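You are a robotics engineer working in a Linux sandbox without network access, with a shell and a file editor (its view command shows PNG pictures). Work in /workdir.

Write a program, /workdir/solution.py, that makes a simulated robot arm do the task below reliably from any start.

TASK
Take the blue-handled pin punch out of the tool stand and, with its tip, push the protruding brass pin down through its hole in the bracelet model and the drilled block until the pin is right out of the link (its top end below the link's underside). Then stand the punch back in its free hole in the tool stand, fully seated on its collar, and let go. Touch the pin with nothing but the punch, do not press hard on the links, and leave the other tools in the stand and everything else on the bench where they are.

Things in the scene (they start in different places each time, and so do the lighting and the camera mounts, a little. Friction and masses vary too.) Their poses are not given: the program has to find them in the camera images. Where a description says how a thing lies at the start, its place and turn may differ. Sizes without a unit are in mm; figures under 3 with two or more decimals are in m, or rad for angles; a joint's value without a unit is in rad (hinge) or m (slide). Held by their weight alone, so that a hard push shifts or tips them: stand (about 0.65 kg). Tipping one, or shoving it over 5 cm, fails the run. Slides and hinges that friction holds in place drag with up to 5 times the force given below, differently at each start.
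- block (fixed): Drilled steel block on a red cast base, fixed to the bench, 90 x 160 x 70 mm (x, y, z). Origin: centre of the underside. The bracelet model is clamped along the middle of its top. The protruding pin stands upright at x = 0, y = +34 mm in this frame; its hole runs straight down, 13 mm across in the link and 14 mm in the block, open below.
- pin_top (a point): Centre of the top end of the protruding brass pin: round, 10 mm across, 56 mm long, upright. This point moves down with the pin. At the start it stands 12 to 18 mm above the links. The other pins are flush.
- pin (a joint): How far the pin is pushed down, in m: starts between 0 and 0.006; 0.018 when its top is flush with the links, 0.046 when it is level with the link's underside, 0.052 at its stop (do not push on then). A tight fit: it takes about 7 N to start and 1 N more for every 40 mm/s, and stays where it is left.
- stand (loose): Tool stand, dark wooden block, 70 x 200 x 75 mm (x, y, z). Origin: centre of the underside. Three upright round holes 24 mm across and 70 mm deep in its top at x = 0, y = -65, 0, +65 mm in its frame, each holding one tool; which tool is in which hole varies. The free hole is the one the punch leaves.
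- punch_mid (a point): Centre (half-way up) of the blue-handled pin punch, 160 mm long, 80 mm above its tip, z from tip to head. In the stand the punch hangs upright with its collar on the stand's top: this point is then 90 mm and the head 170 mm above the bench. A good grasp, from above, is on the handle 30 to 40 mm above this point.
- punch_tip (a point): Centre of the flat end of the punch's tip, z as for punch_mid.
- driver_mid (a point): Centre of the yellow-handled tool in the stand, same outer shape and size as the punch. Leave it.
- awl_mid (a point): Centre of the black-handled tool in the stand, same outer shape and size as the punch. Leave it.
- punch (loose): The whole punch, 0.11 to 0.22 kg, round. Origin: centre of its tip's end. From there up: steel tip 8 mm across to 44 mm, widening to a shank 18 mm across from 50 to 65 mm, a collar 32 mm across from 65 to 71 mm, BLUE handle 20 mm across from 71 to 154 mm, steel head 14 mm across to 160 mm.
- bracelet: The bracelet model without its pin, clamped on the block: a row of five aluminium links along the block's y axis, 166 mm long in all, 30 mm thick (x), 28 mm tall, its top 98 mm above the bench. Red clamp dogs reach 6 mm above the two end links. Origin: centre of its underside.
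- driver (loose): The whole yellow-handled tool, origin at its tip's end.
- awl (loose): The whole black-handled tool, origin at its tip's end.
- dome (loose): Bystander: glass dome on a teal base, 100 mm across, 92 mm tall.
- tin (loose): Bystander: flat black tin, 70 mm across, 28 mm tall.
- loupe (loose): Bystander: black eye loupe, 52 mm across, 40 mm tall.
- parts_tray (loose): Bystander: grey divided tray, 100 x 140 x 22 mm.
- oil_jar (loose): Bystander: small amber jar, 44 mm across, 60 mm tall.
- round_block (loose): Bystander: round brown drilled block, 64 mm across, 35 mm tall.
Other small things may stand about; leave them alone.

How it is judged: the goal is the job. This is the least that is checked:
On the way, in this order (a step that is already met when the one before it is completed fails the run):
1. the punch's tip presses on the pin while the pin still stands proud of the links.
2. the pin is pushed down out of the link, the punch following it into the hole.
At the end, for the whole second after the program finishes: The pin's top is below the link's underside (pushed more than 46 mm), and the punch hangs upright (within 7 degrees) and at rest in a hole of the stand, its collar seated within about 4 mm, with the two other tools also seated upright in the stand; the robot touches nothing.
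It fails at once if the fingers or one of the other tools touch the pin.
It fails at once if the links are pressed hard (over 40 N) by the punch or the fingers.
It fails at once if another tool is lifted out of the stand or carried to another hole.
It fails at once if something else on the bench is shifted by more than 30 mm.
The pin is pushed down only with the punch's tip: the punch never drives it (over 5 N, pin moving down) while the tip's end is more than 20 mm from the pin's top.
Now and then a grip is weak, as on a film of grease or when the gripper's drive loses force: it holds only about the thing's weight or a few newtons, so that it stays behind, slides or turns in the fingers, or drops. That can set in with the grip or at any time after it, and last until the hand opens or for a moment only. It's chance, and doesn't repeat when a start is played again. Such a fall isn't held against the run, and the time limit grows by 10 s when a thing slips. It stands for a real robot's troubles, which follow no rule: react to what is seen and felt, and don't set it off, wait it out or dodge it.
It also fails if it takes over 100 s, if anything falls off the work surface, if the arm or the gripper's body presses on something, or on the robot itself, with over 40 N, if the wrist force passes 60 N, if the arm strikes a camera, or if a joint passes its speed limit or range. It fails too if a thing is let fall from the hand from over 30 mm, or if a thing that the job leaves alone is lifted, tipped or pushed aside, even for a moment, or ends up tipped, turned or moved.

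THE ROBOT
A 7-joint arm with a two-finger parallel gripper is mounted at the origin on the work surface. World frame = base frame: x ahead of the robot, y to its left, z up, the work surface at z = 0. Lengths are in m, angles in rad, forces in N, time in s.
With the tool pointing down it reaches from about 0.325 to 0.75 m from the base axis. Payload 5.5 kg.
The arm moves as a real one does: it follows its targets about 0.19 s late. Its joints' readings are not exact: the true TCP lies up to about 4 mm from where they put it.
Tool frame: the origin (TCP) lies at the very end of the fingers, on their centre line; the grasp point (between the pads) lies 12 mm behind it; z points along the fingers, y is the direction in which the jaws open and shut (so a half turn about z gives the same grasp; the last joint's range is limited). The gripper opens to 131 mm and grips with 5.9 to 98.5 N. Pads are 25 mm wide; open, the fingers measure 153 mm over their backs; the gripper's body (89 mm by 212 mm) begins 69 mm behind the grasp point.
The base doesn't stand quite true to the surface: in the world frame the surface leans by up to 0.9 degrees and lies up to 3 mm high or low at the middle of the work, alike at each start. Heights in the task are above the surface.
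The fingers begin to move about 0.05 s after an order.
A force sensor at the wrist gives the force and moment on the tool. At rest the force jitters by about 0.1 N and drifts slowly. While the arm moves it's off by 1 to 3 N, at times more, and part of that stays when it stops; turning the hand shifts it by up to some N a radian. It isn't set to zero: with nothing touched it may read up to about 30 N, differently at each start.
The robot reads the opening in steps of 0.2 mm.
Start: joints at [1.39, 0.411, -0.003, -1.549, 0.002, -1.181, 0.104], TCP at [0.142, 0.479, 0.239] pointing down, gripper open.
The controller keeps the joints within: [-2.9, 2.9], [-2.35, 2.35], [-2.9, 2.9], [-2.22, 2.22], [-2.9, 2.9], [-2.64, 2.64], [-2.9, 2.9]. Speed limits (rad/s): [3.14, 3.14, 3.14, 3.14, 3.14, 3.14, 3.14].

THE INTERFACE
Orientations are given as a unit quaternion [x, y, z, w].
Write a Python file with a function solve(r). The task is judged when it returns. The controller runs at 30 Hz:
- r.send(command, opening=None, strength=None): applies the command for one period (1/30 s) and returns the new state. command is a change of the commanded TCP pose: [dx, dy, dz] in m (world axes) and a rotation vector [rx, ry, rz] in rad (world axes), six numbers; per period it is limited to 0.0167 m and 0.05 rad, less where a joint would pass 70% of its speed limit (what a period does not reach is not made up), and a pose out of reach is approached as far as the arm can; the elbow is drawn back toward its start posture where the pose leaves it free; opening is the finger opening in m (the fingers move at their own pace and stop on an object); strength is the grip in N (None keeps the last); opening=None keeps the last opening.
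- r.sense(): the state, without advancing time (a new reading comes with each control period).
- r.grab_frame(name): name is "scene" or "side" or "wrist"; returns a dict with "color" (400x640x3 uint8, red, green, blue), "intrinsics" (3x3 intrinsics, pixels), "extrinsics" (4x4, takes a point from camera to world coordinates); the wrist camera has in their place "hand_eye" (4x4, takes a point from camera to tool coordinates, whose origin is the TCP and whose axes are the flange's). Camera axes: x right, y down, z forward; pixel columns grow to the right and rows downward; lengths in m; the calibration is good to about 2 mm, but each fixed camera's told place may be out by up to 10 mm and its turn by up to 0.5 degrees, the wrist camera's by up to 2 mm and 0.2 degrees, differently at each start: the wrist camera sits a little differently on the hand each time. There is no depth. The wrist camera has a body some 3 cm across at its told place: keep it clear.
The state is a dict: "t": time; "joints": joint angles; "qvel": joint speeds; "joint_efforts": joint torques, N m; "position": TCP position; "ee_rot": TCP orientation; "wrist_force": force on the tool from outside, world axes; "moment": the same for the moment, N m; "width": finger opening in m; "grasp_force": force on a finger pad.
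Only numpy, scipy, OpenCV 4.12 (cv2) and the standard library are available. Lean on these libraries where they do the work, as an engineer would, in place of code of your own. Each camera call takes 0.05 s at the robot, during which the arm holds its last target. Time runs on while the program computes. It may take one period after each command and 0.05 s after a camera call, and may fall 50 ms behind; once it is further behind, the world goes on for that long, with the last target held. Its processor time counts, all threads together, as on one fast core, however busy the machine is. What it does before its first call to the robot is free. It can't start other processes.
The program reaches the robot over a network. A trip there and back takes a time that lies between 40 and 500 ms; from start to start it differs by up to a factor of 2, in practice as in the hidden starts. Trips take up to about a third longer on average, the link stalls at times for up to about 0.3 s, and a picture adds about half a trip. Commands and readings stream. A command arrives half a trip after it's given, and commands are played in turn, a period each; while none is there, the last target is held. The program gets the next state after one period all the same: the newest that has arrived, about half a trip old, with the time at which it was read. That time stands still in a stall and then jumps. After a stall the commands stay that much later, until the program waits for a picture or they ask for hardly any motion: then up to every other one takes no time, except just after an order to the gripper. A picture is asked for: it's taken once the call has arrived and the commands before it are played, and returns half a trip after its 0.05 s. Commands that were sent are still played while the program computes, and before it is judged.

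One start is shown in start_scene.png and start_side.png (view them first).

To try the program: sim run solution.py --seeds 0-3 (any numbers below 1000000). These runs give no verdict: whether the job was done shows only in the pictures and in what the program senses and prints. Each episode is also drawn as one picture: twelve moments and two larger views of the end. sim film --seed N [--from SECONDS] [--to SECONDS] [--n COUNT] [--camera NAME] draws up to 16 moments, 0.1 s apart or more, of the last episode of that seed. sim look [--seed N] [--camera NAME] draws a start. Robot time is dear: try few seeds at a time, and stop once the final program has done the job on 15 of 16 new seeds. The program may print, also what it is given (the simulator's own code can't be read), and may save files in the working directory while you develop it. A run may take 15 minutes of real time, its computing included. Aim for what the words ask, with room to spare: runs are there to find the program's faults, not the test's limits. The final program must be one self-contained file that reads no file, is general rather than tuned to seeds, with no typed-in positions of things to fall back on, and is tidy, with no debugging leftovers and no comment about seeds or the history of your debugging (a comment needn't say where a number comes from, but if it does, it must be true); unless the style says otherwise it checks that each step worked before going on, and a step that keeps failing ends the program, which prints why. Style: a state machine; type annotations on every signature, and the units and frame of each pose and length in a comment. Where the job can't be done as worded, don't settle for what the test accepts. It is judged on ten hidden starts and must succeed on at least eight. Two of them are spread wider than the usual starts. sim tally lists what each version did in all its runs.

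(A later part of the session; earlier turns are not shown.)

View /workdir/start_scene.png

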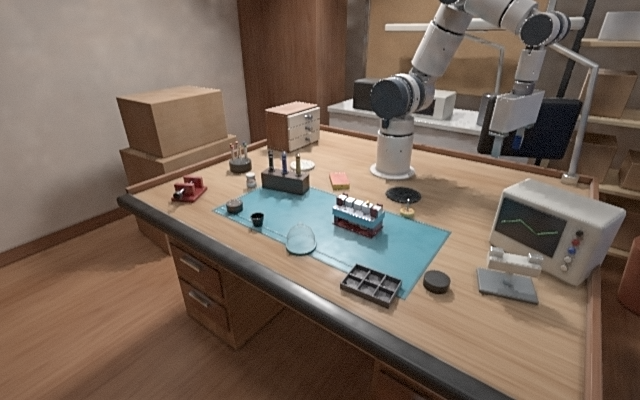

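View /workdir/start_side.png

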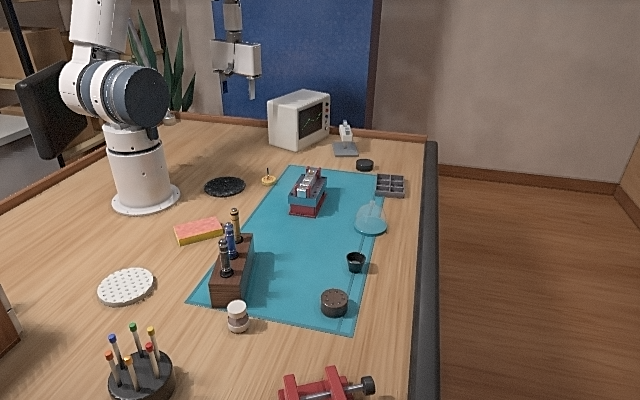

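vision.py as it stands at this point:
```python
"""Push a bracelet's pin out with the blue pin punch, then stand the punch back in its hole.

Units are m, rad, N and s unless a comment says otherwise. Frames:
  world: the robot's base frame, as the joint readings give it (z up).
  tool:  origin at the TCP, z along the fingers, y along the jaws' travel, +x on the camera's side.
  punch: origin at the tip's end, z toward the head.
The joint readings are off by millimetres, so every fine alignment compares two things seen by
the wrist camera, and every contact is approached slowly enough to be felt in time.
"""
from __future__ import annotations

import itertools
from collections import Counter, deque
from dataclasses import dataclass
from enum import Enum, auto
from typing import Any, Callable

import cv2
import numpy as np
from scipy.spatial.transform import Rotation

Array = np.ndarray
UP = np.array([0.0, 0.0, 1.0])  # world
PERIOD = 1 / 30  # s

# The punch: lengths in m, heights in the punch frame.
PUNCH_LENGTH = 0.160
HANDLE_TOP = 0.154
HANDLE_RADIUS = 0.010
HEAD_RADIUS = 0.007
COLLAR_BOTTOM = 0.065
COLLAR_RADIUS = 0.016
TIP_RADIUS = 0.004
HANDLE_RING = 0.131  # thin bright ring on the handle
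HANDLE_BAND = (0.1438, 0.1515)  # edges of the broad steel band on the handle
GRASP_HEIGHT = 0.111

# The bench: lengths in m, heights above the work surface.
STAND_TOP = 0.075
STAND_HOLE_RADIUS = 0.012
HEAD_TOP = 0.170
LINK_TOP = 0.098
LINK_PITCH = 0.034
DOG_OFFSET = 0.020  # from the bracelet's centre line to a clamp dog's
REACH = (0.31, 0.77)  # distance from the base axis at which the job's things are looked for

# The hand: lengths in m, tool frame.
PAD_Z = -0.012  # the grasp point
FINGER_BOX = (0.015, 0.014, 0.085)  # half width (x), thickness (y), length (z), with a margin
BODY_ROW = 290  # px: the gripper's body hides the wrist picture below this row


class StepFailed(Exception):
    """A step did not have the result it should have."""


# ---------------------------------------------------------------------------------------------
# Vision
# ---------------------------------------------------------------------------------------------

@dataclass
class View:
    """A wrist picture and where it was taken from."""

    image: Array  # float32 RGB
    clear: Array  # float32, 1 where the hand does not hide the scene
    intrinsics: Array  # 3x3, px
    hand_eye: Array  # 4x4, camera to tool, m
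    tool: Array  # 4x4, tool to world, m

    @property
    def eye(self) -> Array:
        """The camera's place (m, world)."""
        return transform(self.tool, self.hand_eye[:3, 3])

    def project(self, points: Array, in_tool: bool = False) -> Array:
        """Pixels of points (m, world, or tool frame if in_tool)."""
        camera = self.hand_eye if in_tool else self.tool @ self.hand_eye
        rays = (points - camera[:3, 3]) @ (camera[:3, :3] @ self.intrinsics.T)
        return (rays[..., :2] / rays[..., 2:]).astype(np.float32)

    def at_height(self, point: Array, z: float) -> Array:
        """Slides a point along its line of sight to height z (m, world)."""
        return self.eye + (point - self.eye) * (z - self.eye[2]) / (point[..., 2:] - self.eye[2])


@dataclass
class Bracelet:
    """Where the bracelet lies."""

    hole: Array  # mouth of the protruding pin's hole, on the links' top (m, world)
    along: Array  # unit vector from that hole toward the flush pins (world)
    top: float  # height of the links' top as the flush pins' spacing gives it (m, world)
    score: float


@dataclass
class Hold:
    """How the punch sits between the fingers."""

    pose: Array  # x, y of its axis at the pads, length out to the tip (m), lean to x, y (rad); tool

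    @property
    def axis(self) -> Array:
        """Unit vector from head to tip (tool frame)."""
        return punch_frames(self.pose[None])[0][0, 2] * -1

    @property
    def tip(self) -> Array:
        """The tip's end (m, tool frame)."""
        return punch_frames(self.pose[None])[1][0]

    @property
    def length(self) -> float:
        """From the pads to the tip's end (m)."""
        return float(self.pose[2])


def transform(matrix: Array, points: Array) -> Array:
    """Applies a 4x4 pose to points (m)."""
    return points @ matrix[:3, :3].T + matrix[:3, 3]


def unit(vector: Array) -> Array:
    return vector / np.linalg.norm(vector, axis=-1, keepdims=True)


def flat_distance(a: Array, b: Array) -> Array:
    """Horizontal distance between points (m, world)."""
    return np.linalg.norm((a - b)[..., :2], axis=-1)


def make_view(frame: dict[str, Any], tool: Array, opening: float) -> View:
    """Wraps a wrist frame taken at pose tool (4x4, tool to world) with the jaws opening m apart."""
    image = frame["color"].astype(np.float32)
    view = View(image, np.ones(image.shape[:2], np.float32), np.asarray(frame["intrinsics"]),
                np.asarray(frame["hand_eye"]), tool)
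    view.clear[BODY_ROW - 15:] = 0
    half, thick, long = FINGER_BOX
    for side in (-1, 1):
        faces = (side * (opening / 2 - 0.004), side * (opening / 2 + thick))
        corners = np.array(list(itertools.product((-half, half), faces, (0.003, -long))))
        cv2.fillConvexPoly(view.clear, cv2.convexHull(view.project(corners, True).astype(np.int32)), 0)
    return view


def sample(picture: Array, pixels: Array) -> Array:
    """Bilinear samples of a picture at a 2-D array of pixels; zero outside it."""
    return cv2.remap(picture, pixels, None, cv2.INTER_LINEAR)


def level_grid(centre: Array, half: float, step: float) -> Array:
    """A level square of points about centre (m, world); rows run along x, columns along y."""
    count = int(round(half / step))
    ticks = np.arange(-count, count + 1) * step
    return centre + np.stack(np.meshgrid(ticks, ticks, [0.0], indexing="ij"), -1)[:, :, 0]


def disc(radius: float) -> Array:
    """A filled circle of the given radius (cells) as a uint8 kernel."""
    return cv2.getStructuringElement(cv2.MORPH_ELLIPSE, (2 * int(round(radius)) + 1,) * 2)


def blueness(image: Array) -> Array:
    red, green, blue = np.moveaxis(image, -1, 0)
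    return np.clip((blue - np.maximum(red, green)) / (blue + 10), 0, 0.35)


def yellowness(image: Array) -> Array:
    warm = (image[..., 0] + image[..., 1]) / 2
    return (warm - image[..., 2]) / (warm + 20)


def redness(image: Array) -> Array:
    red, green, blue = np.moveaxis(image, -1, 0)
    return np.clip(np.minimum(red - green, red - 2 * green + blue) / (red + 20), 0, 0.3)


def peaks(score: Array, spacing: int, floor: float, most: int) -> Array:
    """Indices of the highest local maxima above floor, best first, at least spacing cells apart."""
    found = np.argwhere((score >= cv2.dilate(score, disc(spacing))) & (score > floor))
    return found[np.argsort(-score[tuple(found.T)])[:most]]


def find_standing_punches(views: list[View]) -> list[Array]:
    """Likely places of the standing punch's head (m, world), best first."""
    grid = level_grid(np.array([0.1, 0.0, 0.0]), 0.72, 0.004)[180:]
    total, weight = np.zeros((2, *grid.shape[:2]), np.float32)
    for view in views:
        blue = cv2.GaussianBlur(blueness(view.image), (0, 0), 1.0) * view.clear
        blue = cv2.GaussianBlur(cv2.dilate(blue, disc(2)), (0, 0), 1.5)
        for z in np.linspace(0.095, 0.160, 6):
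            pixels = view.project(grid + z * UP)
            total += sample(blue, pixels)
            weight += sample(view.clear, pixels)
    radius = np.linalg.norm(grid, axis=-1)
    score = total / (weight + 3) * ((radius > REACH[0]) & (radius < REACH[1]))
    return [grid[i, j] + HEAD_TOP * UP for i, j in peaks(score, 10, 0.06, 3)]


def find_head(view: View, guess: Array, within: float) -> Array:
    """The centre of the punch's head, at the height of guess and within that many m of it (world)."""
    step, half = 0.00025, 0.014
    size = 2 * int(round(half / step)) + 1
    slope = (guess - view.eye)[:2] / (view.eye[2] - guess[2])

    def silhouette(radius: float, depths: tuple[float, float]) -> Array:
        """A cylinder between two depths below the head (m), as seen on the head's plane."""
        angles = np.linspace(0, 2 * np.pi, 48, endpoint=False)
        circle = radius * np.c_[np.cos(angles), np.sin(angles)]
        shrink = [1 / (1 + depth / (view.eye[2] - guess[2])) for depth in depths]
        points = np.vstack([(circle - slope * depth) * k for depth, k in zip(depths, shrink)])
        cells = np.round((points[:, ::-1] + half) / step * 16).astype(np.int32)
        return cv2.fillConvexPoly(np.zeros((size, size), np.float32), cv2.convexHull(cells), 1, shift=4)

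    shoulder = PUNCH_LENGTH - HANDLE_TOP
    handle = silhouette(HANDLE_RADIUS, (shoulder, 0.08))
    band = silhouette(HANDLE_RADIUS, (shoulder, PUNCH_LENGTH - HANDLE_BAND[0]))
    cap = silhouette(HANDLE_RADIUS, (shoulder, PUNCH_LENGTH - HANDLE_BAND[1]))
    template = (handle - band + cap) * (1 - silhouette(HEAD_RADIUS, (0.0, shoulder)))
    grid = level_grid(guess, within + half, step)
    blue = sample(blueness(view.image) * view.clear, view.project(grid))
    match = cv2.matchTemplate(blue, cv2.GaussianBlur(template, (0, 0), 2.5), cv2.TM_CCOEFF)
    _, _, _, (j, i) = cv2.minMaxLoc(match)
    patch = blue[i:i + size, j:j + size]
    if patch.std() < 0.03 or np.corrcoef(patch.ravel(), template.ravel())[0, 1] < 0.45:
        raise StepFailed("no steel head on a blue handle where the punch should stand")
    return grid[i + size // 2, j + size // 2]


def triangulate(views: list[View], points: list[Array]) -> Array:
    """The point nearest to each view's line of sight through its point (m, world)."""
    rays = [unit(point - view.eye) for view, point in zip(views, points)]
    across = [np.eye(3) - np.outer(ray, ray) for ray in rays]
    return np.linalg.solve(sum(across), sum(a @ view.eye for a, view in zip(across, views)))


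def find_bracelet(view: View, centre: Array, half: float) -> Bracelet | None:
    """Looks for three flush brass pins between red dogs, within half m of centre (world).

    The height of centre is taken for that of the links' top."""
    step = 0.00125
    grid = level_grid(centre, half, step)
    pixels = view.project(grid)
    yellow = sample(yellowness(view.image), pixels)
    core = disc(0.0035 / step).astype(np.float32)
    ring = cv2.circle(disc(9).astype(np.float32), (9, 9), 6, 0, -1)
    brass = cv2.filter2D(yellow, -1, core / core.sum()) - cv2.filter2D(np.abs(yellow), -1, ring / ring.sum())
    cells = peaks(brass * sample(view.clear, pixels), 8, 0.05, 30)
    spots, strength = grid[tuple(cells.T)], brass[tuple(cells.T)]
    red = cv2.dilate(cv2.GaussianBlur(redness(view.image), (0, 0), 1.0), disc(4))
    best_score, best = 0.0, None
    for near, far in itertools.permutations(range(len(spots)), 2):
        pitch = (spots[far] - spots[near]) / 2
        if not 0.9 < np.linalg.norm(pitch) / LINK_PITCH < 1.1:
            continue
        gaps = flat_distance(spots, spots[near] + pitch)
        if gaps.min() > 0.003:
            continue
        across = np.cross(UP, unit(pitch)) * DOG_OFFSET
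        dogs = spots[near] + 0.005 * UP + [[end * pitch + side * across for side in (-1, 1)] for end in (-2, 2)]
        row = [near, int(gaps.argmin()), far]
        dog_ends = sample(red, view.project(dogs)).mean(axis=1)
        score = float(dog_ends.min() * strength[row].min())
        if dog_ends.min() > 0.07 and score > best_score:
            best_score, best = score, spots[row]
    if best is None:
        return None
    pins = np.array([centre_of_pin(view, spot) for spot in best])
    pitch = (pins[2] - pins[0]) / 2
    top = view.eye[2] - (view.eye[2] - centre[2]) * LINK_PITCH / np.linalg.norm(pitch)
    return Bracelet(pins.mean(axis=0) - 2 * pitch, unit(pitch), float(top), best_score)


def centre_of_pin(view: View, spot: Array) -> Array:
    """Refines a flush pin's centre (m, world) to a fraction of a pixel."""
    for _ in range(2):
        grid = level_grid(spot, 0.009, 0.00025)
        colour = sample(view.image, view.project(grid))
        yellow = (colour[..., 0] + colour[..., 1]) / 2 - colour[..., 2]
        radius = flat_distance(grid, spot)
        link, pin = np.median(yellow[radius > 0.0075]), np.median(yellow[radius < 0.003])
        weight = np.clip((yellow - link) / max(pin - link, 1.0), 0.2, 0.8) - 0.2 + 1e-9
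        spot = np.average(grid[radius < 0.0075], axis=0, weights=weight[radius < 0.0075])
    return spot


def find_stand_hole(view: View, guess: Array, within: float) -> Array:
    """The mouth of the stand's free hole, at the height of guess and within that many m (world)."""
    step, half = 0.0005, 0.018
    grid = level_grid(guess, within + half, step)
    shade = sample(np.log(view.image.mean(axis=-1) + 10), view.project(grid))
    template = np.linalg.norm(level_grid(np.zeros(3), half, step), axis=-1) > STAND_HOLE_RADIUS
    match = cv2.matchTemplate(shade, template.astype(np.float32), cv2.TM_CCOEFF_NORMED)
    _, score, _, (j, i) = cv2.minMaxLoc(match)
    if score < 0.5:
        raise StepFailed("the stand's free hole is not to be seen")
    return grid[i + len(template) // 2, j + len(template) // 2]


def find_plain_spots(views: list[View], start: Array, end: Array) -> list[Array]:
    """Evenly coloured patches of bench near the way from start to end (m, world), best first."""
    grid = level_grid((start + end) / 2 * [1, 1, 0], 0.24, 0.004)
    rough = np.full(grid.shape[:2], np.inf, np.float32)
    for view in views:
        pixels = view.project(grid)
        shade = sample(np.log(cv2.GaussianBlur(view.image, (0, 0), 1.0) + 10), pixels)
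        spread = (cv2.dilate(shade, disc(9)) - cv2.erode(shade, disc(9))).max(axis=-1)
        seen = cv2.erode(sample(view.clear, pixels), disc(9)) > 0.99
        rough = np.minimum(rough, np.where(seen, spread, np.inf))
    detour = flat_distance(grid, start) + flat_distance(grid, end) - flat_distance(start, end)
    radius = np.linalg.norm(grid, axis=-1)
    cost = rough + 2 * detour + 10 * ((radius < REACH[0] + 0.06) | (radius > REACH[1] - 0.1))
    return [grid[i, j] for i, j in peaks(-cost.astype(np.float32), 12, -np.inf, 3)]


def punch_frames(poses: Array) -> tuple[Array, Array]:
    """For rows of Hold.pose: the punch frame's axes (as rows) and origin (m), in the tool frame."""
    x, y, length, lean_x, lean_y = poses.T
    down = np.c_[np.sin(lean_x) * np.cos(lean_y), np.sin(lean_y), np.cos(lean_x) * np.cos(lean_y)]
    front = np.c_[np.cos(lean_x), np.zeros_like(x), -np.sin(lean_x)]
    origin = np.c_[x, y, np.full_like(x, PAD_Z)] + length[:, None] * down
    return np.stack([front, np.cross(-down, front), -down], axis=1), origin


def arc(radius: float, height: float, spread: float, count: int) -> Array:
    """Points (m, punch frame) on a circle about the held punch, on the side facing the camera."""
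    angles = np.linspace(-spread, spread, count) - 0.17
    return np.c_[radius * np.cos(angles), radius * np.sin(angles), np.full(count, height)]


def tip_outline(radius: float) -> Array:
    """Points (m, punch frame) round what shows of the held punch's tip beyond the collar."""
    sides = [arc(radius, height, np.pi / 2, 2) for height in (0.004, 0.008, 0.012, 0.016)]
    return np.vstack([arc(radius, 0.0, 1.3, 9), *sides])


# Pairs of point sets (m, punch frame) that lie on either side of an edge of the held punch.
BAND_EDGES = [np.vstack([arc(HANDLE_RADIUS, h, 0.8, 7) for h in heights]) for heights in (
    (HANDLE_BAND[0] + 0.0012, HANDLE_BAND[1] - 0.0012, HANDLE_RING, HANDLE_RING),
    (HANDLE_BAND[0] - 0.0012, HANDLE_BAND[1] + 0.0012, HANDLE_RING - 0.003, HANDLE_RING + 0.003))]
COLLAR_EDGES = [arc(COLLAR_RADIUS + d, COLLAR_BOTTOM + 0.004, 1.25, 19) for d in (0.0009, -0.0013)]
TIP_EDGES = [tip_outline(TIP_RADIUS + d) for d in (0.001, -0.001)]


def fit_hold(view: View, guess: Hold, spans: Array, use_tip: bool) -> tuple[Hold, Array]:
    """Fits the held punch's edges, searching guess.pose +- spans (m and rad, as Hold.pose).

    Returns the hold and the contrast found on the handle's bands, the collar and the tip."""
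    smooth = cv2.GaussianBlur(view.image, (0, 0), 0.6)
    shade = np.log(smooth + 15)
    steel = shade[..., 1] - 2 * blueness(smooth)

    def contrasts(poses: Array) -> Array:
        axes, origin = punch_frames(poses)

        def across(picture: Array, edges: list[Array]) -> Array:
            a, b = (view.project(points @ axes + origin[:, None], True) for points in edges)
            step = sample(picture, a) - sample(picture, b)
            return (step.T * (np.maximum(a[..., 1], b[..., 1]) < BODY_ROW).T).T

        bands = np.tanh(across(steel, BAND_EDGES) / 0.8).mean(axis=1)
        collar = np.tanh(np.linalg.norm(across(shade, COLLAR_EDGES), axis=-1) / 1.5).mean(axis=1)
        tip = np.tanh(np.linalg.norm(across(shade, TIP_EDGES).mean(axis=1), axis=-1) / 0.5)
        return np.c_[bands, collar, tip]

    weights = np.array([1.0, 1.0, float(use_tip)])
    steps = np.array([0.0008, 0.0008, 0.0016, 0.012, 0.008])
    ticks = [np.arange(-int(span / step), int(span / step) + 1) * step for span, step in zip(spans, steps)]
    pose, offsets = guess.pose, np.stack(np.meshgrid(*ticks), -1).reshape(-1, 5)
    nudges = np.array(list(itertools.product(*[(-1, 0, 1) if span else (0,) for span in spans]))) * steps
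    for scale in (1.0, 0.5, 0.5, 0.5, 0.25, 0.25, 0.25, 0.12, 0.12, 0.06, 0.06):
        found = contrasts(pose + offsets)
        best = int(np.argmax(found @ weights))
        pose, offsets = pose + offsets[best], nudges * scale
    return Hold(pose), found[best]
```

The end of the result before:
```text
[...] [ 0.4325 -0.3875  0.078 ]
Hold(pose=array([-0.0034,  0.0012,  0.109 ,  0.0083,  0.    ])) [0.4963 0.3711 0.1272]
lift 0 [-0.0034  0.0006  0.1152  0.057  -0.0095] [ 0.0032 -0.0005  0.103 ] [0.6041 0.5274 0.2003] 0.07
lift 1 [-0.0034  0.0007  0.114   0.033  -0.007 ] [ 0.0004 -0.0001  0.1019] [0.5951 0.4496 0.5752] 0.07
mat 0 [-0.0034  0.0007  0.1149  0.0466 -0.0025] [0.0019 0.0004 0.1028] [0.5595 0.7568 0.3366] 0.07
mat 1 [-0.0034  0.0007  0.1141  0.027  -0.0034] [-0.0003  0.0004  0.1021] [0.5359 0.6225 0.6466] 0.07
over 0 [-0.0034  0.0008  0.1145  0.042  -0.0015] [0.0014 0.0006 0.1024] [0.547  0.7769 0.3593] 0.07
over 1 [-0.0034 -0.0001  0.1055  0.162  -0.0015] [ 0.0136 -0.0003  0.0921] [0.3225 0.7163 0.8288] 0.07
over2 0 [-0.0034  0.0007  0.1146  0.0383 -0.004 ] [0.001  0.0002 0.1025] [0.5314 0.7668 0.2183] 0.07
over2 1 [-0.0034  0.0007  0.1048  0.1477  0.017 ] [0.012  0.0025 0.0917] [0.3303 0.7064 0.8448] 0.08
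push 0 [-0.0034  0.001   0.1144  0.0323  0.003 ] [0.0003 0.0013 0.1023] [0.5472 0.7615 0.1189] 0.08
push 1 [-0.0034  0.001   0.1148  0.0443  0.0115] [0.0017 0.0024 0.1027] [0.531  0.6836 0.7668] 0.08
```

```bash
cd /workdir; sed -i 's/COLLAR_BOTTOM + 0.004, 1.25/COLLAR_BOTTOM + 0.0015, 1.25/' vision.py
cat > control.py <<'E'


# ---------------------------------------------------------------------------------------------
# Motion
# ---------------------------------------------------------------------------------------------

WIDE_OPENING = 0.131  # m
GRASP_OPENING = 0.050  # m; fits between the neighbouring tools
GRIP = 65.0  # N
FULL_GRIP = 98.5  # N
EMPTY_WIDTH = 0.012  # m; jaws closer than this hold no part of the punch
BUMP_FORCE = 15.0  # N; more than this during a free move is a collision
SERVO_LAG = 0.19  # s


class Slipped(StepFailed):
    """The grip weakened, or the punch moved between the fingers."""


class Dropped(StepFailed):
    """The punch is no longer between the fingers."""


def pointing_down(yaw: float) -> Rotation:
    """Tool pointing down with its x axis at yaw (rad) from the world's."""
    return Rotation.from_euler("xz", [np.pi, yaw])


class Arm:
    """Smooth, watched motion on top of the streaming interface. Poses are the TCP's (m, world)."""

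    def __init__(self, robot: Any) -> None:
        self.robot = robot
        self.state: dict[str, Any] = robot.sense()
        self.target = self.position  # commanded position (m, world)
        self.target_turn = self.turn  # commanded orientation (tool to world)
        self.trail: deque[tuple[float, Array, Array]] = deque(maxlen=45)  # time, position, force
        self.trips = [0.3]  # estimates of the link's round trip (s)
        self.opening, self.strength = WIDE_OPENING, GRIP
        self.holding = False  # the punch should be between the fingers
        self.slipped = False  # the present grip has been found weak

    @property
    def time(self) -> float:
        return float(self.state["t"])

    @property
    def position(self) -> Array:
        return np.array(self.state["position"], float)

    @property
    def turn(self) -> Rotation:
        return Rotation.from_quat(self.state["ee_rot"])

    @property
    def delay(self) -> float:
        """Time from a command to the reading that shows it (s)."""
        return float(np.median(self.trips)) + SERVO_LAG

    def force(self, readings: int = 3) -> Array:
        """Wrist force (N, world, not zeroed), averaged over the last few readings."""
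        recent = [force for _, _, force in self.trail][-readings:]
        return np.mean(recent or [self.state["wrist_force"]], axis=0)

    def step(self, shift: Array = 0 * UP, spin: Array = 0 * UP) -> None:
        """One period: shifts (m) and turns (rad) the target about world axes, and watches the grip."""
        self.state = self.robot.send(np.r_[shift, spin], opening=self.opening, strength=self.strength)
        self.target = self.target + shift
        self.target_turn = Rotation.from_rotvec(spin) * self.target_turn
        self.trail.append((self.time, self.position, np.array(self.state["wrist_force"], float)))
        if self.holding and self.state["width"] < EMPTY_WIDTH:
            self.holding = False
            raise Dropped("the fingers have shut on nothing")
        if self.holding and not self.slipped and self.state["grasp_force"] < 0.6 * GRIP:
            self.tighten()
            raise Slipped(f"the grip has fallen to {self.state['grasp_force']:.0f} N")

    def tighten(self) -> None:
        """Answers a slip with all the grip there is."""
        self.slipped, self.strength = True, FULL_GRIP

    def wait(self, seconds: float) -> None:
        for _ in range(int(np.ceil(seconds / PERIOD))):
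            self.step()

    def move(self, goal: Array, turn: Rotation | None = None, speed: float = 0.42,
             bump: float = BUMP_FORCE) -> None:
        """Minimum-jerk straight move to goal (m, world), at up to speed m/s; stops at bump N."""
        shift = goal - self.target
        spin = 0 * UP if turn is None else (turn * self.target_turn.inv()).as_rotvec()
        length, angle = np.linalg.norm(shift), np.linalg.norm(spin)
        seconds = max(1.875 * length / speed, 1.875 * angle / 1.2, 2.2 * np.sqrt(length), 0.25)
        phase = np.linspace(0, 1, int(np.ceil(seconds / PERIOD)) + 1)
        unloaded = self.force()
        for share in np.diff(phase ** 3 * (10 - 15 * phase + 6 * phase ** 2)):
            self.step(shift * share, spin * share)
            if np.linalg.norm(self.force() - unloaded) > bump:
                self.move(self.position - 0.01 * unit(shift + 1e-9), bump=np.inf)
                raise StepFailed("the hand bumped into something")

    def settle(self, still: float = 0.0003) -> None:
        """Waits until the TCP has stayed within still m for a moment, then trusts the readings."""
        self.wait(self.delay)
        for _ in range(int(2.5 / PERIOD)):
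            recent = np.array([p for t, p, _ in self.trail if t > self.time - 0.3])
            near = np.linalg.norm(self.position - self.target) < 0.012
            if near and len(np.unique(recent, axis=0)) > 4 and np.ptp(recent, axis=0).max() < still:
                break
            self.step()
        if np.linalg.norm(self.position - self.target) > 0.003:
            self.target, self.target_turn = self.position, self.turn

    def look(self) -> View:
        """A wrist picture, with the pose read as it comes back."""
        asked = self.time
        frame = self.robot.grab_frame("wrist")
        self.state = self.robot.sense()
        self.trips.append(float(np.clip((self.time - asked - 0.05) / 1.5, 0.04, 0.7)))
        tool = np.eye(4)
        tool[:3, :3], tool[:3, 3] = self.turn.as_matrix(), self.position
        return make_view(frame, tool, self.state["width"])

    def look_from(self, goal: Array, turn: Rotation | None = None, still: float = 0.0003) -> View:
        """Moves to goal (m, world), comes to rest and takes a wrist picture."""
        self.move(goal, turn)
        self.settle(still)
        return self.look()

    def set_jaws(self, opening: float) -> None:
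        """Opens or shuts the jaws (m) and waits until they have stopped."""
        self.holding, self.slipped = False, False
        self.opening, self.strength = opening, GRIP
        for _ in range(int(2.0 / PERIOD)):
            self.step()
            gripping = opening < EMPTY_WIDTH and self.state["grasp_force"] > 0.9 * GRIP
            if gripping or abs(self.state["width"] - opening) < 0.002:
                return

    def descend(self, floor: float, speed: float, lead: float, unloaded: Array, limit: float) -> list[float]:
        """Sinks at speed m/s until the TCP reads floor (m, world) or is held up by limit N.

        The target never runs more than lead m ahead of the readings, which bounds the force of
        a contact however late it is reported. Returns the upward forces met, less unloaded (N)."""
        loads: list[float] = []
        for _ in range(int(10 / PERIOD)):
            load = float((self.force(2) - unloaded)[2])
            loads.append(load)
            height = self.position[2]
            if load > limit or height < floor + 0.0004:
                return loads
            give = max(load, 0.0) / ARM_STIFFNESS
            lowest = max(height - lead, floor - 0.0006) - give
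            self.step(-UP * np.clip(self.target[2] - lowest, 0, speed * PERIOD))
        raise StepFailed("the arm does not sink as it is told to")


# ---------------------------------------------------------------------------------------------
# The job
# ---------------------------------------------------------------------------------------------

ARM_STIFFNESS = 14000.0  # N/m, vertical, at the TCP
CREEP_LEAD = 0.0018  # m
SURVEY_POSES = [(0.45, 0.20, 0.36), (0.45, -0.20, 0.36),  # TCP (m, world); the rest only if needed
                (0.55, -0.25, 0.33), (0.55, 0.20, 0.33), (0.36, 0.25, 0.36), (0.36, -0.30, 0.36)]
CLEAR_HEIGHT = 0.205  # m, world: whatever hangs lowest passes over the standing tools at this height
PIN_STOP = -0.034  # m: the pin's top at its stop, from the links' top
LINK_UNDERSIDE = -0.028  # m, from the links' top
MOST_TRIES = 4


class State(Enum):
    SURVEY = auto()
    LOCATE_PIN = auto()
    LOCATE_PUNCH = auto()
    GRASP = auto()
    LIFT = auto()
    MEASURE_TIP = auto()
    ALIGN = auto()
    PUSH = auto()
    RETURN = auto()
    SEAT = auto()
    RELEASE = auto()
    VERIFY = auto()
    DONE = auto()
    GAVE_UP = auto()


class Job:
    """The state machine. Each state's method returns the next state or raises StepFailed."""

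    def __init__(self, robot: Any) -> None:
        self.arm = Arm(robot)
        self.survey_views: list[View] = []
        self.candidates: list[Array] = []  # where the punch's head may be (m, world)
        self.plain_spots: list[Array] = []  # backgrounds to see the tip against (m, world)
        self.bracelet = Bracelet(0 * UP, 0 * UP, 0.0, 0.0)
        self.work_turn = pointing_down(0.0)  # lays the bracelet across the wrist picture
        self.head = 0 * UP  # top of the punch's head as it stands in the stand (m, world)
        self.hold = Hold(np.zeros(5))  # best knowledge of the punch in the hand
        self.last_seen = self.hold  # the hold as handle and collar alone last showed it
        self.drag = 0.0  # force it takes to move the pin (N)
        self.pin_out = False
        self.failures: Counter[State] = Counter()

    def run(self) -> None:
        steps: dict[State, Callable[[], State]] = {
            State.SURVEY: self.survey, State.LOCATE_PIN: self.locate_pin,
            State.LOCATE_PUNCH: self.locate_punch, State.GRASP: self.grasp, State.LIFT: self.lift,
            State.MEASURE_TIP: self.measure_tip, State.ALIGN: self.align, State.PUSH: self.push,
            State.RETURN: self.return_to_stand, State.SEAT: self.seat, State.RELEASE: self.release,
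            State.VERIFY: self.verify}
        state = State.SURVEY
        while state in steps:
            print(f"{self.arm.time:5.1f} s  {state.name}")
            try:
                state = steps[state]()
            except StepFailed as failure:
                print(f"{self.arm.time:5.1f} s  {state.name} failed: {failure}")
                state = self.after_failure(state, failure)
        print(f"{self.arm.time:5.1f} s  {state.name}")

    def after_failure(self, state: State, failure: StepFailed) -> State:
        """Chooses how to go on after a failed step."""
        self.failures[state] += 1
        if self.failures[state] >= MOST_TRIES:
            print(f"Stopping: {state.name} failed {MOST_TRIES} times, last because {failure}.")
            return State.GAVE_UP
        if isinstance(failure, Dropped):
            return State.GAVE_UP
        if state is State.LIFT:
            return State.SEAT
        if isinstance(failure, Slipped) and state in (State.MEASURE_TIP, State.ALIGN, State.PUSH):
            return State.RETURN
        return {State.LOCATE_PIN: State.SURVEY, State.GRASP: State.LOCATE_PUNCH, State.PUSH: State.ALIGN,
                State.SEAT: State.RETURN, State.VERIFY: State.LOCATE_PUNCH}.get(state, state)

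    # Helpers

    @property
    def stand_hole(self) -> Array:
        """The mouth of the punch's hole in the stand (m, world)."""
        return self.head - (HEAD_TOP - STAND_TOP) * UP

    def tip_at(self, point: Array, turn: Rotation | None = None) -> Array:
        """The TCP position that puts the punch's tip at point (m, world)."""
        return point - (self.arm.target_turn if turn is None else turn).apply(self.hold.tip)

    def rise_clear(self) -> None:
        """Rises straight up until the hand, and the punch if it is held, clear the standing tools."""
        goal = self.arm.target.copy()
        goal[2] = self.tip_at(CLEAR_HEIGHT * UP)[2] if self.arm.holding else CLEAR_HEIGHT
        if goal[2] > self.arm.target[2] + 0.01:
            self.arm.move(goal, bump=np.inf)

    def check_hold(self, view: View) -> None:
        """Looks at the held punch; raises Slipped if it has moved between the fingers."""
        seen, contrast = fit_hold(view, self.last_seen, np.array([0, 0, 0.045, 0.3, 0]), use_tip=False)
        change = seen.pose - self.last_seen.pose
        if abs(change[2]) > 0.002 or abs(change[3]) > 0.035:
            self.hold, self.last_seen = Hold(self.hold.pose + change), seen
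            self.arm.tighten()
            raise Slipped(f"the punch slid {change[2] * 1000:.0f} mm and turned "
                          f"{np.degrees(change[3]):.0f} degrees in the fingers")

    def see_bracelet(self, view: View) -> Bracelet:
        """Finds the bracelet again, close to where it is known to lie."""
        found = find_bracelet(view, self.bracelet.hole + LINK_PITCH * self.bracelet.along, 0.13)
        if found is None:
            raise StepFailed("the bracelet's flush pins are not to be seen")
        return found

    # States

    def survey(self) -> State:
        """Finds the punch and the bracelet roughly, from high above the bench."""
        self.rise_clear()
        best = None
        for pose in SURVEY_POSES[len(self.survey_views) % len(SURVEY_POSES):]:
            view = self.arm.look_from(np.array(pose), pointing_down(0.0), still=0.01)
            self.survey_views.append(view)
            found = find_bracelet(view, np.r_[view.eye[:2] - [0.04, 0.0], LINK_TOP], 0.34)
            if found is not None and (best is None or found.score > best.score):
                best = found
            if best is not None and len(self.survey_views) > 1:
                self.candidates = find_standing_punches(self.survey_views)
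                if self.candidates:
                    self.bracelet = best
                    return State.LOCATE_PIN
        raise StepFailed(f"the {'bracelet' if best is None else 'punch'} is not to be seen")

    def locate_pin(self) -> State:
        """Measures the bracelet from over its middle flush pin, where a lean hardly misleads."""
        for _ in range(3):
            hole, along = self.bracelet.hole, self.bracelet.along
            yaw = np.arctan2(along[1], along[0]) % np.pi - np.pi / 2
            self.work_turn = pointing_down(yaw)
            goal = np.r_[(hole + 2 * LINK_PITCH * along)[:2], CLEAR_HEIGHT]
            view = self.arm.look_from(goal, self.work_turn)
            self.bracelet = self.see_bracelet(view)
            self.bracelet.hole = view.at_height(self.bracelet.hole, self.bracelet.top)
            if flat_distance(self.bracelet.hole, hole) < 0.02 and abs(self.bracelet.top - LINK_TOP) < 0.015:
                return State.LOCATE_PUNCH
        raise StepFailed("the close views of the bracelet do not agree")

    def locate_punch(self) -> State:
        """Measures the punch's head from two places either side of it."""
        self.arm.opening = WIDE_OPENING
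        self.rise_clear()
        guess = self.candidates[0]
        views, points = [], []
        try:
            for side in np.array([1, -1]) * np.sign(self.work_turn.inv().apply(self.arm.target - guess)[1] or 1):
                goal = np.r_[guess[:2], CLEAR_HEIGHT] + self.work_turn.apply([0.0, side * 0.04, 0.0])
                views.append(self.arm.look_from(goal, self.work_turn))
                guess = find_head(views[-1], guess, 0.03)
                points.append(guess)
        except StepFailed:
            self.candidates.append(self.candidates.pop(0))
            raise
        head = triangulate(views, points)
        if abs(head[2] - HEAD_TOP) > 0.018:
            raise StepFailed(f"the punch's head is {head[2] * 1000:.0f} mm high: it is not seated")
        self.head, self.candidates = head, [head]
        return State.GRASP

    def grasp(self) -> State:
        """Takes the handle from above and notes how it lies between the pads."""
        arm = self.arm
        arm.opening = GRASP_OPENING
        arm.move(self.head + 0.02 * UP, self.work_turn)
        arm.wait(0.15)
        arm.move(self.head + (GRASP_HEIGHT - PUNCH_LENGTH + PAD_Z) * UP, speed=0.12)
        arm.settle(0.001)
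        arm.set_jaws(0.0)
        view = arm.look()
        if abs(arm.state["width"] - 2 * HANDLE_RADIUS) > 0.003:
            width = arm.state["width"]
            arm.set_jaws(GRASP_OPENING)
            raise StepFailed(f"the jaws stopped {width * 1000:.0f} mm apart, not on the handle")
        length = view.tool[2, 3] - PAD_Z - (self.head[2] - PUNCH_LENGTH)
        nominal = Hold(np.array([0.0, 0.0, length, 0.0, 0.0]))
        self.hold, _ = fit_hold(view, nominal, np.array([0.007, 0.004, 0, 0.04, 0]), use_tip=False)
        self.last_seen = self.hold
        arm.holding = True
        return State.LIFT

    def lift(self) -> State:
        """Draws the punch most of the way out of its hole and sees that it came along."""
        self.arm.move(self.arm.target + 0.05 * UP)
        self.arm.wait(SERVO_LAG)
        self.check_hold(self.arm.look())
        return State.MEASURE_TIP

    def measure_tip(self) -> State:
        """Measures where the tip is in the hand, against a plain patch of bench."""
        self.rise_clear()
        self.plain_spots = self.plain_spots or find_plain_spots(self.survey_views, self.head, self.bracelet.hole)
        eye = self.survey_views[0].hand_eye[:3, 3]
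        sight = self.work_turn.apply(self.hold.tip - eye)
        self.arm.move(self.tip_at(self.plain_spots[0] + sight * CLEAR_HEIGHT / sight[2]))
        self.arm.wait(SERVO_LAG)
        view = self.arm.look()
        self.check_hold(view)
        hold, contrast = fit_hold(view, self.hold, np.array([0, 0.001, 0, 0.06, 0.03]), use_tip=True)
        if contrast[2] < 0.2:
            self.plain_spots.append(self.plain_spots.pop(0))
            raise StepFailed("the tip does not stand out from the bench")
        self.hold = hold
        self.last_seen, _ = fit_hold(view, hold, np.array([0, 0, 0.004, 0.06, 0]), use_tip=False)
        return State.ALIGN

    def align(self) -> State:
        """Brings the tip just above the pin, judging both in the same picture."""
        arm, hover = self.arm, 0.024 * UP
        if flat_distance(arm.target, self.bracelet.hole) > 0.03:
            arm.move(self.tip_at(np.r_[self.bracelet.hole[:2], CLEAR_HEIGHT - 0.01]))
        goal = self.tip_at(self.bracelet.hole + hover)
        for _ in range(4):
            view = arm.look_from(goal)
            self.check_hold(view)
            found = self.see_bracelet(view)
            if flat_distance(found.hole, self.bracelet.hole) > 0.01:
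                raise StepFailed("the bracelet is not where it was")
            error = found.hole + hover - transform(view.tool, self.hold.tip)
            goal = arm.target + error * [1, 1, 0]
            if np.linalg.norm(error[:2]) < 0.001:
                arm.move(goal)
                return State.PUSH
        raise StepFailed("the tip will not stay over the pin")

    def push(self) -> State:
        """Pushes the pin out, then draws the tip back above the links whatever has happened."""
        start = self.arm.target.copy()
        try:
            self.drive_pin()
        except StepFailed:
            self.arm.move(start, speed=0.1, bump=np.inf)
            raise
        self.arm.move(start, speed=0.1, bump=np.inf)
        return State.RETURN

    def drive_pin(self) -> None:
        """Creeps wherever the tip can meet something hard: the hole's rim and the pin's stop."""
        arm = self.arm
        unloaded = arm.force(8)
        flush = self.tip_at(self.bracelet.hole)[2]  # TCP height with the tip level with the links' top

        loads = arm.descend(flush + 0.0045, 0.012, 0.008, unloaded, 46.0)
        self.drag = max(self.drag, float(np.median(loads[-6:])))
        print("DEV drag", self.drag, max(loads), arm.time)
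        if self.drag < 4.5:
            self.check_hold(arm.look())
            raise StepFailed("the tip did not meet the pin")
        if loads[-1] > 46.0:
            raise StepFailed("the pin does not give")
        blocked = 1.1 * self.drag + 3.5
        for level, speed, lead in ((-0.004, 0.005, CREEP_LEAD), (PIN_STOP + 0.006, 0.012, 0.007),
                                   (PIN_STOP - 0.004, 0.004, CREEP_LEAD)):
            loads = arm.descend(flush + level, speed, lead, unloaded, blocked)
            print("DEV", level, np.round([np.median(loads), max(loads), (arm.position[2] - flush) * 1000, arm.time], 1))
            if loads[-1] > blocked:
                break
        reached = arm.position[2] - flush
        arm.move(arm.target + (0.003 + self.drag / ARM_STIFFNESS) * UP, bump=np.inf)
        self.dev_probe(unloaded)
        self.check_hold(arm.look())
        if reached > LINK_UNDERSIDE - 0.002:
            raise StepFailed(f"the tip was held up {-reached * 1000:.0f} mm below the links' top")
        self.pin_out = True

    def dev_probe(self, unloaded: Array) -> None:
        pass

    def return_to_stand(self) -> State:
        """Carries the punch back and lines its tip up with the free hole."""
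        arm, hover = self.arm, 0.03 * UP
        if flat_distance(transform_tip(arm, self.hold), self.head) > 0.02:
            self.rise_clear()
            arm.move(self.tip_at(np.r_[self.head[:2], CLEAR_HEIGHT]))
        view = arm.look_from(self.tip_at(self.stand_hole + hover), still=0.002)
        self.check_hold(view)
        hole = find_stand_hole(view, self.stand_hole, 0.015)
        print("DEV hole", hole - self.stand_hole)
        arm.move(self.tip_at(hole + hover))
        return State.SEAT

    def seat(self) -> State:
        """Lowers the punch into its hole until the collar is felt to land."""
        arm = self.arm
        seated = self.tip_at(self.stand_hole - COLLAR_BOTTOM * UP)[2]
        unloaded = arm.force(8)
        if arm.target[2] > seated + 0.008:
            arm.move(np.r_[arm.target[:2], seated + 0.007], speed=0.1)
        loads = arm.descend(seated - 0.005, 0.008, 0.002, unloaded, 5.0)
        gap = arm.position[2] - seated
        print("DEV seat", gap, loads[-1])
        if gap > 0.005:
            raise StepFailed(f"the punch is held up {gap * 1000:.0f} mm above its seat")
        return State.RELEASE

    def release(self) -> State:
        """Lets go, and either takes the punch afresh or leaves it."""
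        self.arm.move(np.r_[self.arm.target[:2], self.arm.position[2]], bump=np.inf)
        self.arm.set_jaws(GRASP_OPENING)
        if self.arm.state["width"] < GRASP_OPENING - 0.005:
            raise StepFailed("the jaws do not open")
        return State.VERIFY

    def verify(self) -> State:
        """Rises off the punch and sees that it stands in its hole as it did at first."""
        view = self.arm.look_from(np.r_[self.arm.target[:2], CLEAR_HEIGHT], still=0.001)
        head = find_head(view, self.head, 0.02)
        print("DEV verify", head - self.head)
        if flat_distance(head, self.head) > 0.008:
            raise StepFailed("the punch does not stand where it stood")
        self.head = head
        return State.DONE if self.pin_out else State.GRASP


def transform_tip(arm: Arm, hold: Hold) -> Array:
    return arm.target + arm.target_turn.apply(hold.tip)


def solve(r: Any) -> None:
    Job(r).run()
E
cat > wrap.py <<'E'


import pickle as _pk, time as _tm, traceback as _tb
np.set_printoptions(precision=4,suppress=True,linewidth=150)
class _Rec:
    def __init__(s,r): s.r=r; s.log=[]; s.frames=[]
    def send(s,c,**k): st=s.r.send(c,**k); s.log.append((np.array(c),k,st)); return st
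    def sense(s): return s.r.sense()
    def grab_frame(s,n):
        f=s.r.grab_frame(n); s.frames.append((n,f,s.r.sense())); return f
_fh=fit_hold
def fit_hold(v,g,sp,use_tip):
    h,c=_fh(v,g,sp,use_tip); print('   DEV hold',int(use_tip),h.pose*1000//.1/10,'tip',h.tip*1000//.1/10,c.round(2)); return h,c
def _probe(self,unl):
    a=self.arm; a.settle(); home=a.target.copy(); f0=a.force(8); p0=a.position; out=[]
    for ax in ([1,0,0],[0,1,0]):
        e=[]
        for sg in (1,-1):
            d=a.target_turn.apply(ax)*sg
            for i in range(110):
                a.step(d*0.00007)
                if -(a.force(2)-f0)@d>2.0: break
            e.append((a.position-p0)@d*1000); a.move(home,bump=np.inf); a.wait(.5)
        out.append(e)
    print('DEV walls',np.round(out,2).tolist(),'centre',np.round([(e[0]-e[1])/2 for e in out],2))
def solve(r):
    rec=_Rec(r)
    #HOOK
    job=Job(rec)
    try: job.run()
    except Exception: print(_tb.format_exc())
    print('DEV head',job.head,'hole',job.bracelet.hole,'along',job.bracelet.along,'trip',np.median(job.arm.trips))
    name='d/run_%d.pkl'%(_tm.time()*1000); print(name)
    _pk.dump((rec.frames,rec.log),open(name,'wb'))
E
cat > mk.sh <<'E'
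cat vision.py control.py > solution.py
cat solution.py wrap.py | sed "s/#HOOK/${1:-pass}/" > dev.py
E
sh mk.sh "Job.dev_probe=_probe"; sim run dev.py --seeds 1-2
```

```text
seed 1: ran (67.43 s, 0.27 s of it while the program computed)
  peaks (forces smoothed over 0.04 s; joint_speed as a share of its limit): {'wrist_N': 17.68, 'joint_speed': 0.29}
  printed:
      0.0 s  SURVEY
      5.8 s  LOCATE_PIN
      9.0 s  LOCATE_PUNCH
     15.4 s  GRASP
       DEV hold 0 [ -1.2  -1.  111.3 -11.3   0. ] tip [-2.4 -1.  99.3] [0.31 0.59 0.1 ]
     19.0 s  LIFT
       DEV hold 0 [ -1.2  -1.  109.9 299.8   0. ] tip [31.3 -1.  93. ] [0.3  0.38 0.09]
     20.1 s  LIFT failed: the punch slid -1 mm and turned 18 degrees in the fingers
     20.1 s  SEAT
    DEV seat 0.006250618973616784 5.619350230249385
     22.3 s  SEAT failed: the punch is held up 6 mm above its seat
     22.3 s  RETURN
       DEV hold 0 [ -1.2  -1.  113.7  23.1   0. ] tip [  1.5  -1.  101.6] [0.34 0.62 0.83]
     25.7 s  RETURN failed: the punch slid 4 mm and turned -16 degrees in the fingers
     25.7 s  RETURN
       DEV hold 0 [ -1.2  -1.  113.5  19.3   0. ] tip [  1.   -1.  101.5] [0.38 0.51 0.68]
    DEV hole [-0.002  -0.0015  0.    ]
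     29.2 s  SEAT
    DEV seat -0.0024013426561028672 5.115982385766527
     34.3 s  RELEASE
     35.2 s  VERIFY
    DEV verify [-0.003  -0.0015  0.    ]
     37.3 s  GRASP
       DEV hold 0 [ -0.8  -1.2 111.3 -12.8   0. ] tip [-2.2 -1.2 99.3] [0.3  0.56 0.1 ]
     40.8 s  LIFT
       DEV hold 0 [ -0.8  -1.2 114.1  33.7   0. ] tip [  3.   -1.2 102. ] [0.36 0.31 0.07]
     41.9 s  LIFT failed: the punch slid 3 mm and turned 3 degrees in the fingers
     41.9 s  SEAT
    DEV seat -0.0027814323452141493 5.780384818045423
     46.5 s  RELEASE
     47.3 s  VERIFY
    DEV verify [0.0005 0.001  0.    ]
     49.4 s  GRASP
       DEV hold 0 [ -1.   -0.8 111.3 -12.    0. ] tip [-2.3 -0.8 99.3] [0.35 0.55 0.05]
     52.8 s  LIFT
       DEV hold 0 [ -1.   -0.8 114.1  35.2   0. ] tip [  3.   -0.8 102. ] [0.35 0.31 0.05]
     54.0 s  LIFT failed: the punch slid 3 mm and turned 3 degrees in the fingers
     54.0 s  SEAT
    DEV seat -0.0027489807485692047 5.392428412574963
     58.4 s  RELEASE
     59.2 s  VERIFY
    DEV verify [0.0005 0.001  0.    ]
     61.3 s  GRASP
       DEV hold 0 [ -1.4  -1.1 111.3 -12.8   0. ] tip [-2.8 -1.1 99.3] [0.28 0.56 0.04]
     64.7 s  LIFT
       DEV hold 0 [ -1.4  -1.1 113.7  35.2   0. ] tip [  2.7  -1.1 101.6] [0.36 0.27 0.27]
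     65.9 s  LIFT failed: the punch slid 2 mm and turned 3 degrees in the fingers
    Stopping: LIFT failed 4 times, last because the punch slid 2 mm and turned 3 degrees in the fingers.
     65.9 s  GAVE_UP
    DEV head [0.5879 0.1979 0.1712] hole [ 0.6117 -0.1166  0.104 ] along [-0.0413 -0.9991  0.    ] trip 0.28333333333333427
    d/run_1799223027794.pkl
seed 2: ran (71.61 s, 0.21 s of it while the program computed)
  peaks (forces smoothed over 0.04 s; joint_speed as a share of its limit): {'wrist_N': 19.36, 'joint_speed': 0.31}
  printed:
      0.0 s  SURVEY
      5.8 s  LOCATE_PIN
     10.3 s  LOCATE_PUNCH
     18.5 s  GRASP
       DEV hold 0 [ -0.2   0.9 111.1  23.2   0. ] tip [ 2.3  0.9 99. ] [0.44 0.46 0.05]
     22.1 s  LIFT
       DEV hold 0 [ -0.2   0.9 110.9  17.3   0. ] tip [ 1.7  0.9 98.9] [0.43 0.37 0.37]
     23.3 s  MEASURE_TIP
       DEV hold 0 [ -0.2   0.9 110.1   5.2   0. ] tip [ 0.3  0.9 98.1] [0.46 0.75 0.61]
       DEV hold 1 [ -0.2   0.5 111.1   8.2   5.9] tip [ 0.7  1.2 99.1] [0.43 0.73 0.61]
       DEV hold 0 [ -0.2   0.5 110.5   5.8   5.9] tip [ 0.4  1.2 98.4] [0.46 0.74 0.62]
     26.0 s  ALIGN
       DEV hold 0 [ -0.2   0.5 109.6  -5.3   5.9] tip [-0.8  1.2 97.6] [0.48 0.7  0.1 ]
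     30.6 s  PUSH
    DEV drag 11.681559287229323 12.077936407547101 33.475
    DEV -0.004 [11.6 12.  -3.6 38.2]
    DEV -0.028000000000000004 [ 11.8  12.1 -27.7  40.8]
    DEV -0.038000000000000006 [ 11.7  16.5 -34.3  44.7]
    DEV walls [[3.51, -3.07], [0.35, 3.14]] centre [ 3.29 -1.39]
       DEV hold 0 [ -0.2   0.5 108.9 -19.    5.9] tip [-2.3  1.2 96.9] [0.43 0.68 0.42]
     57.1 s  RETURN
       DEV hold 0 [ -0.2   0.5 110.4  -0.9   5.9] tip [-0.3  1.2 98.4] [0.44 0.43 0.8 ]
    DEV hole [-0.001  0.     0.   ]
     62.5 s  SEAT
    DEV seat -6.989085419427388e-05 6.364296347137067
     67.2 s  RELEASE
     68.0 s  VERIFY
    DEV verify [-0.0015  0.0005  0.    ]
     70.1 s  DONE
    DEV head [ 0.5319 -0.3201  0.1764] hole [0.592  0.2181 0.0986] along [-0.2528 -0.9675  0.    ] trip 0.3056
    d/run_1799223029331.pkl
seed 1 drawn, picture: /workdir/pics/film_4_1.png
seed 2 drawn, picture: /workdir/pics/film_4_2.png
2 run
```

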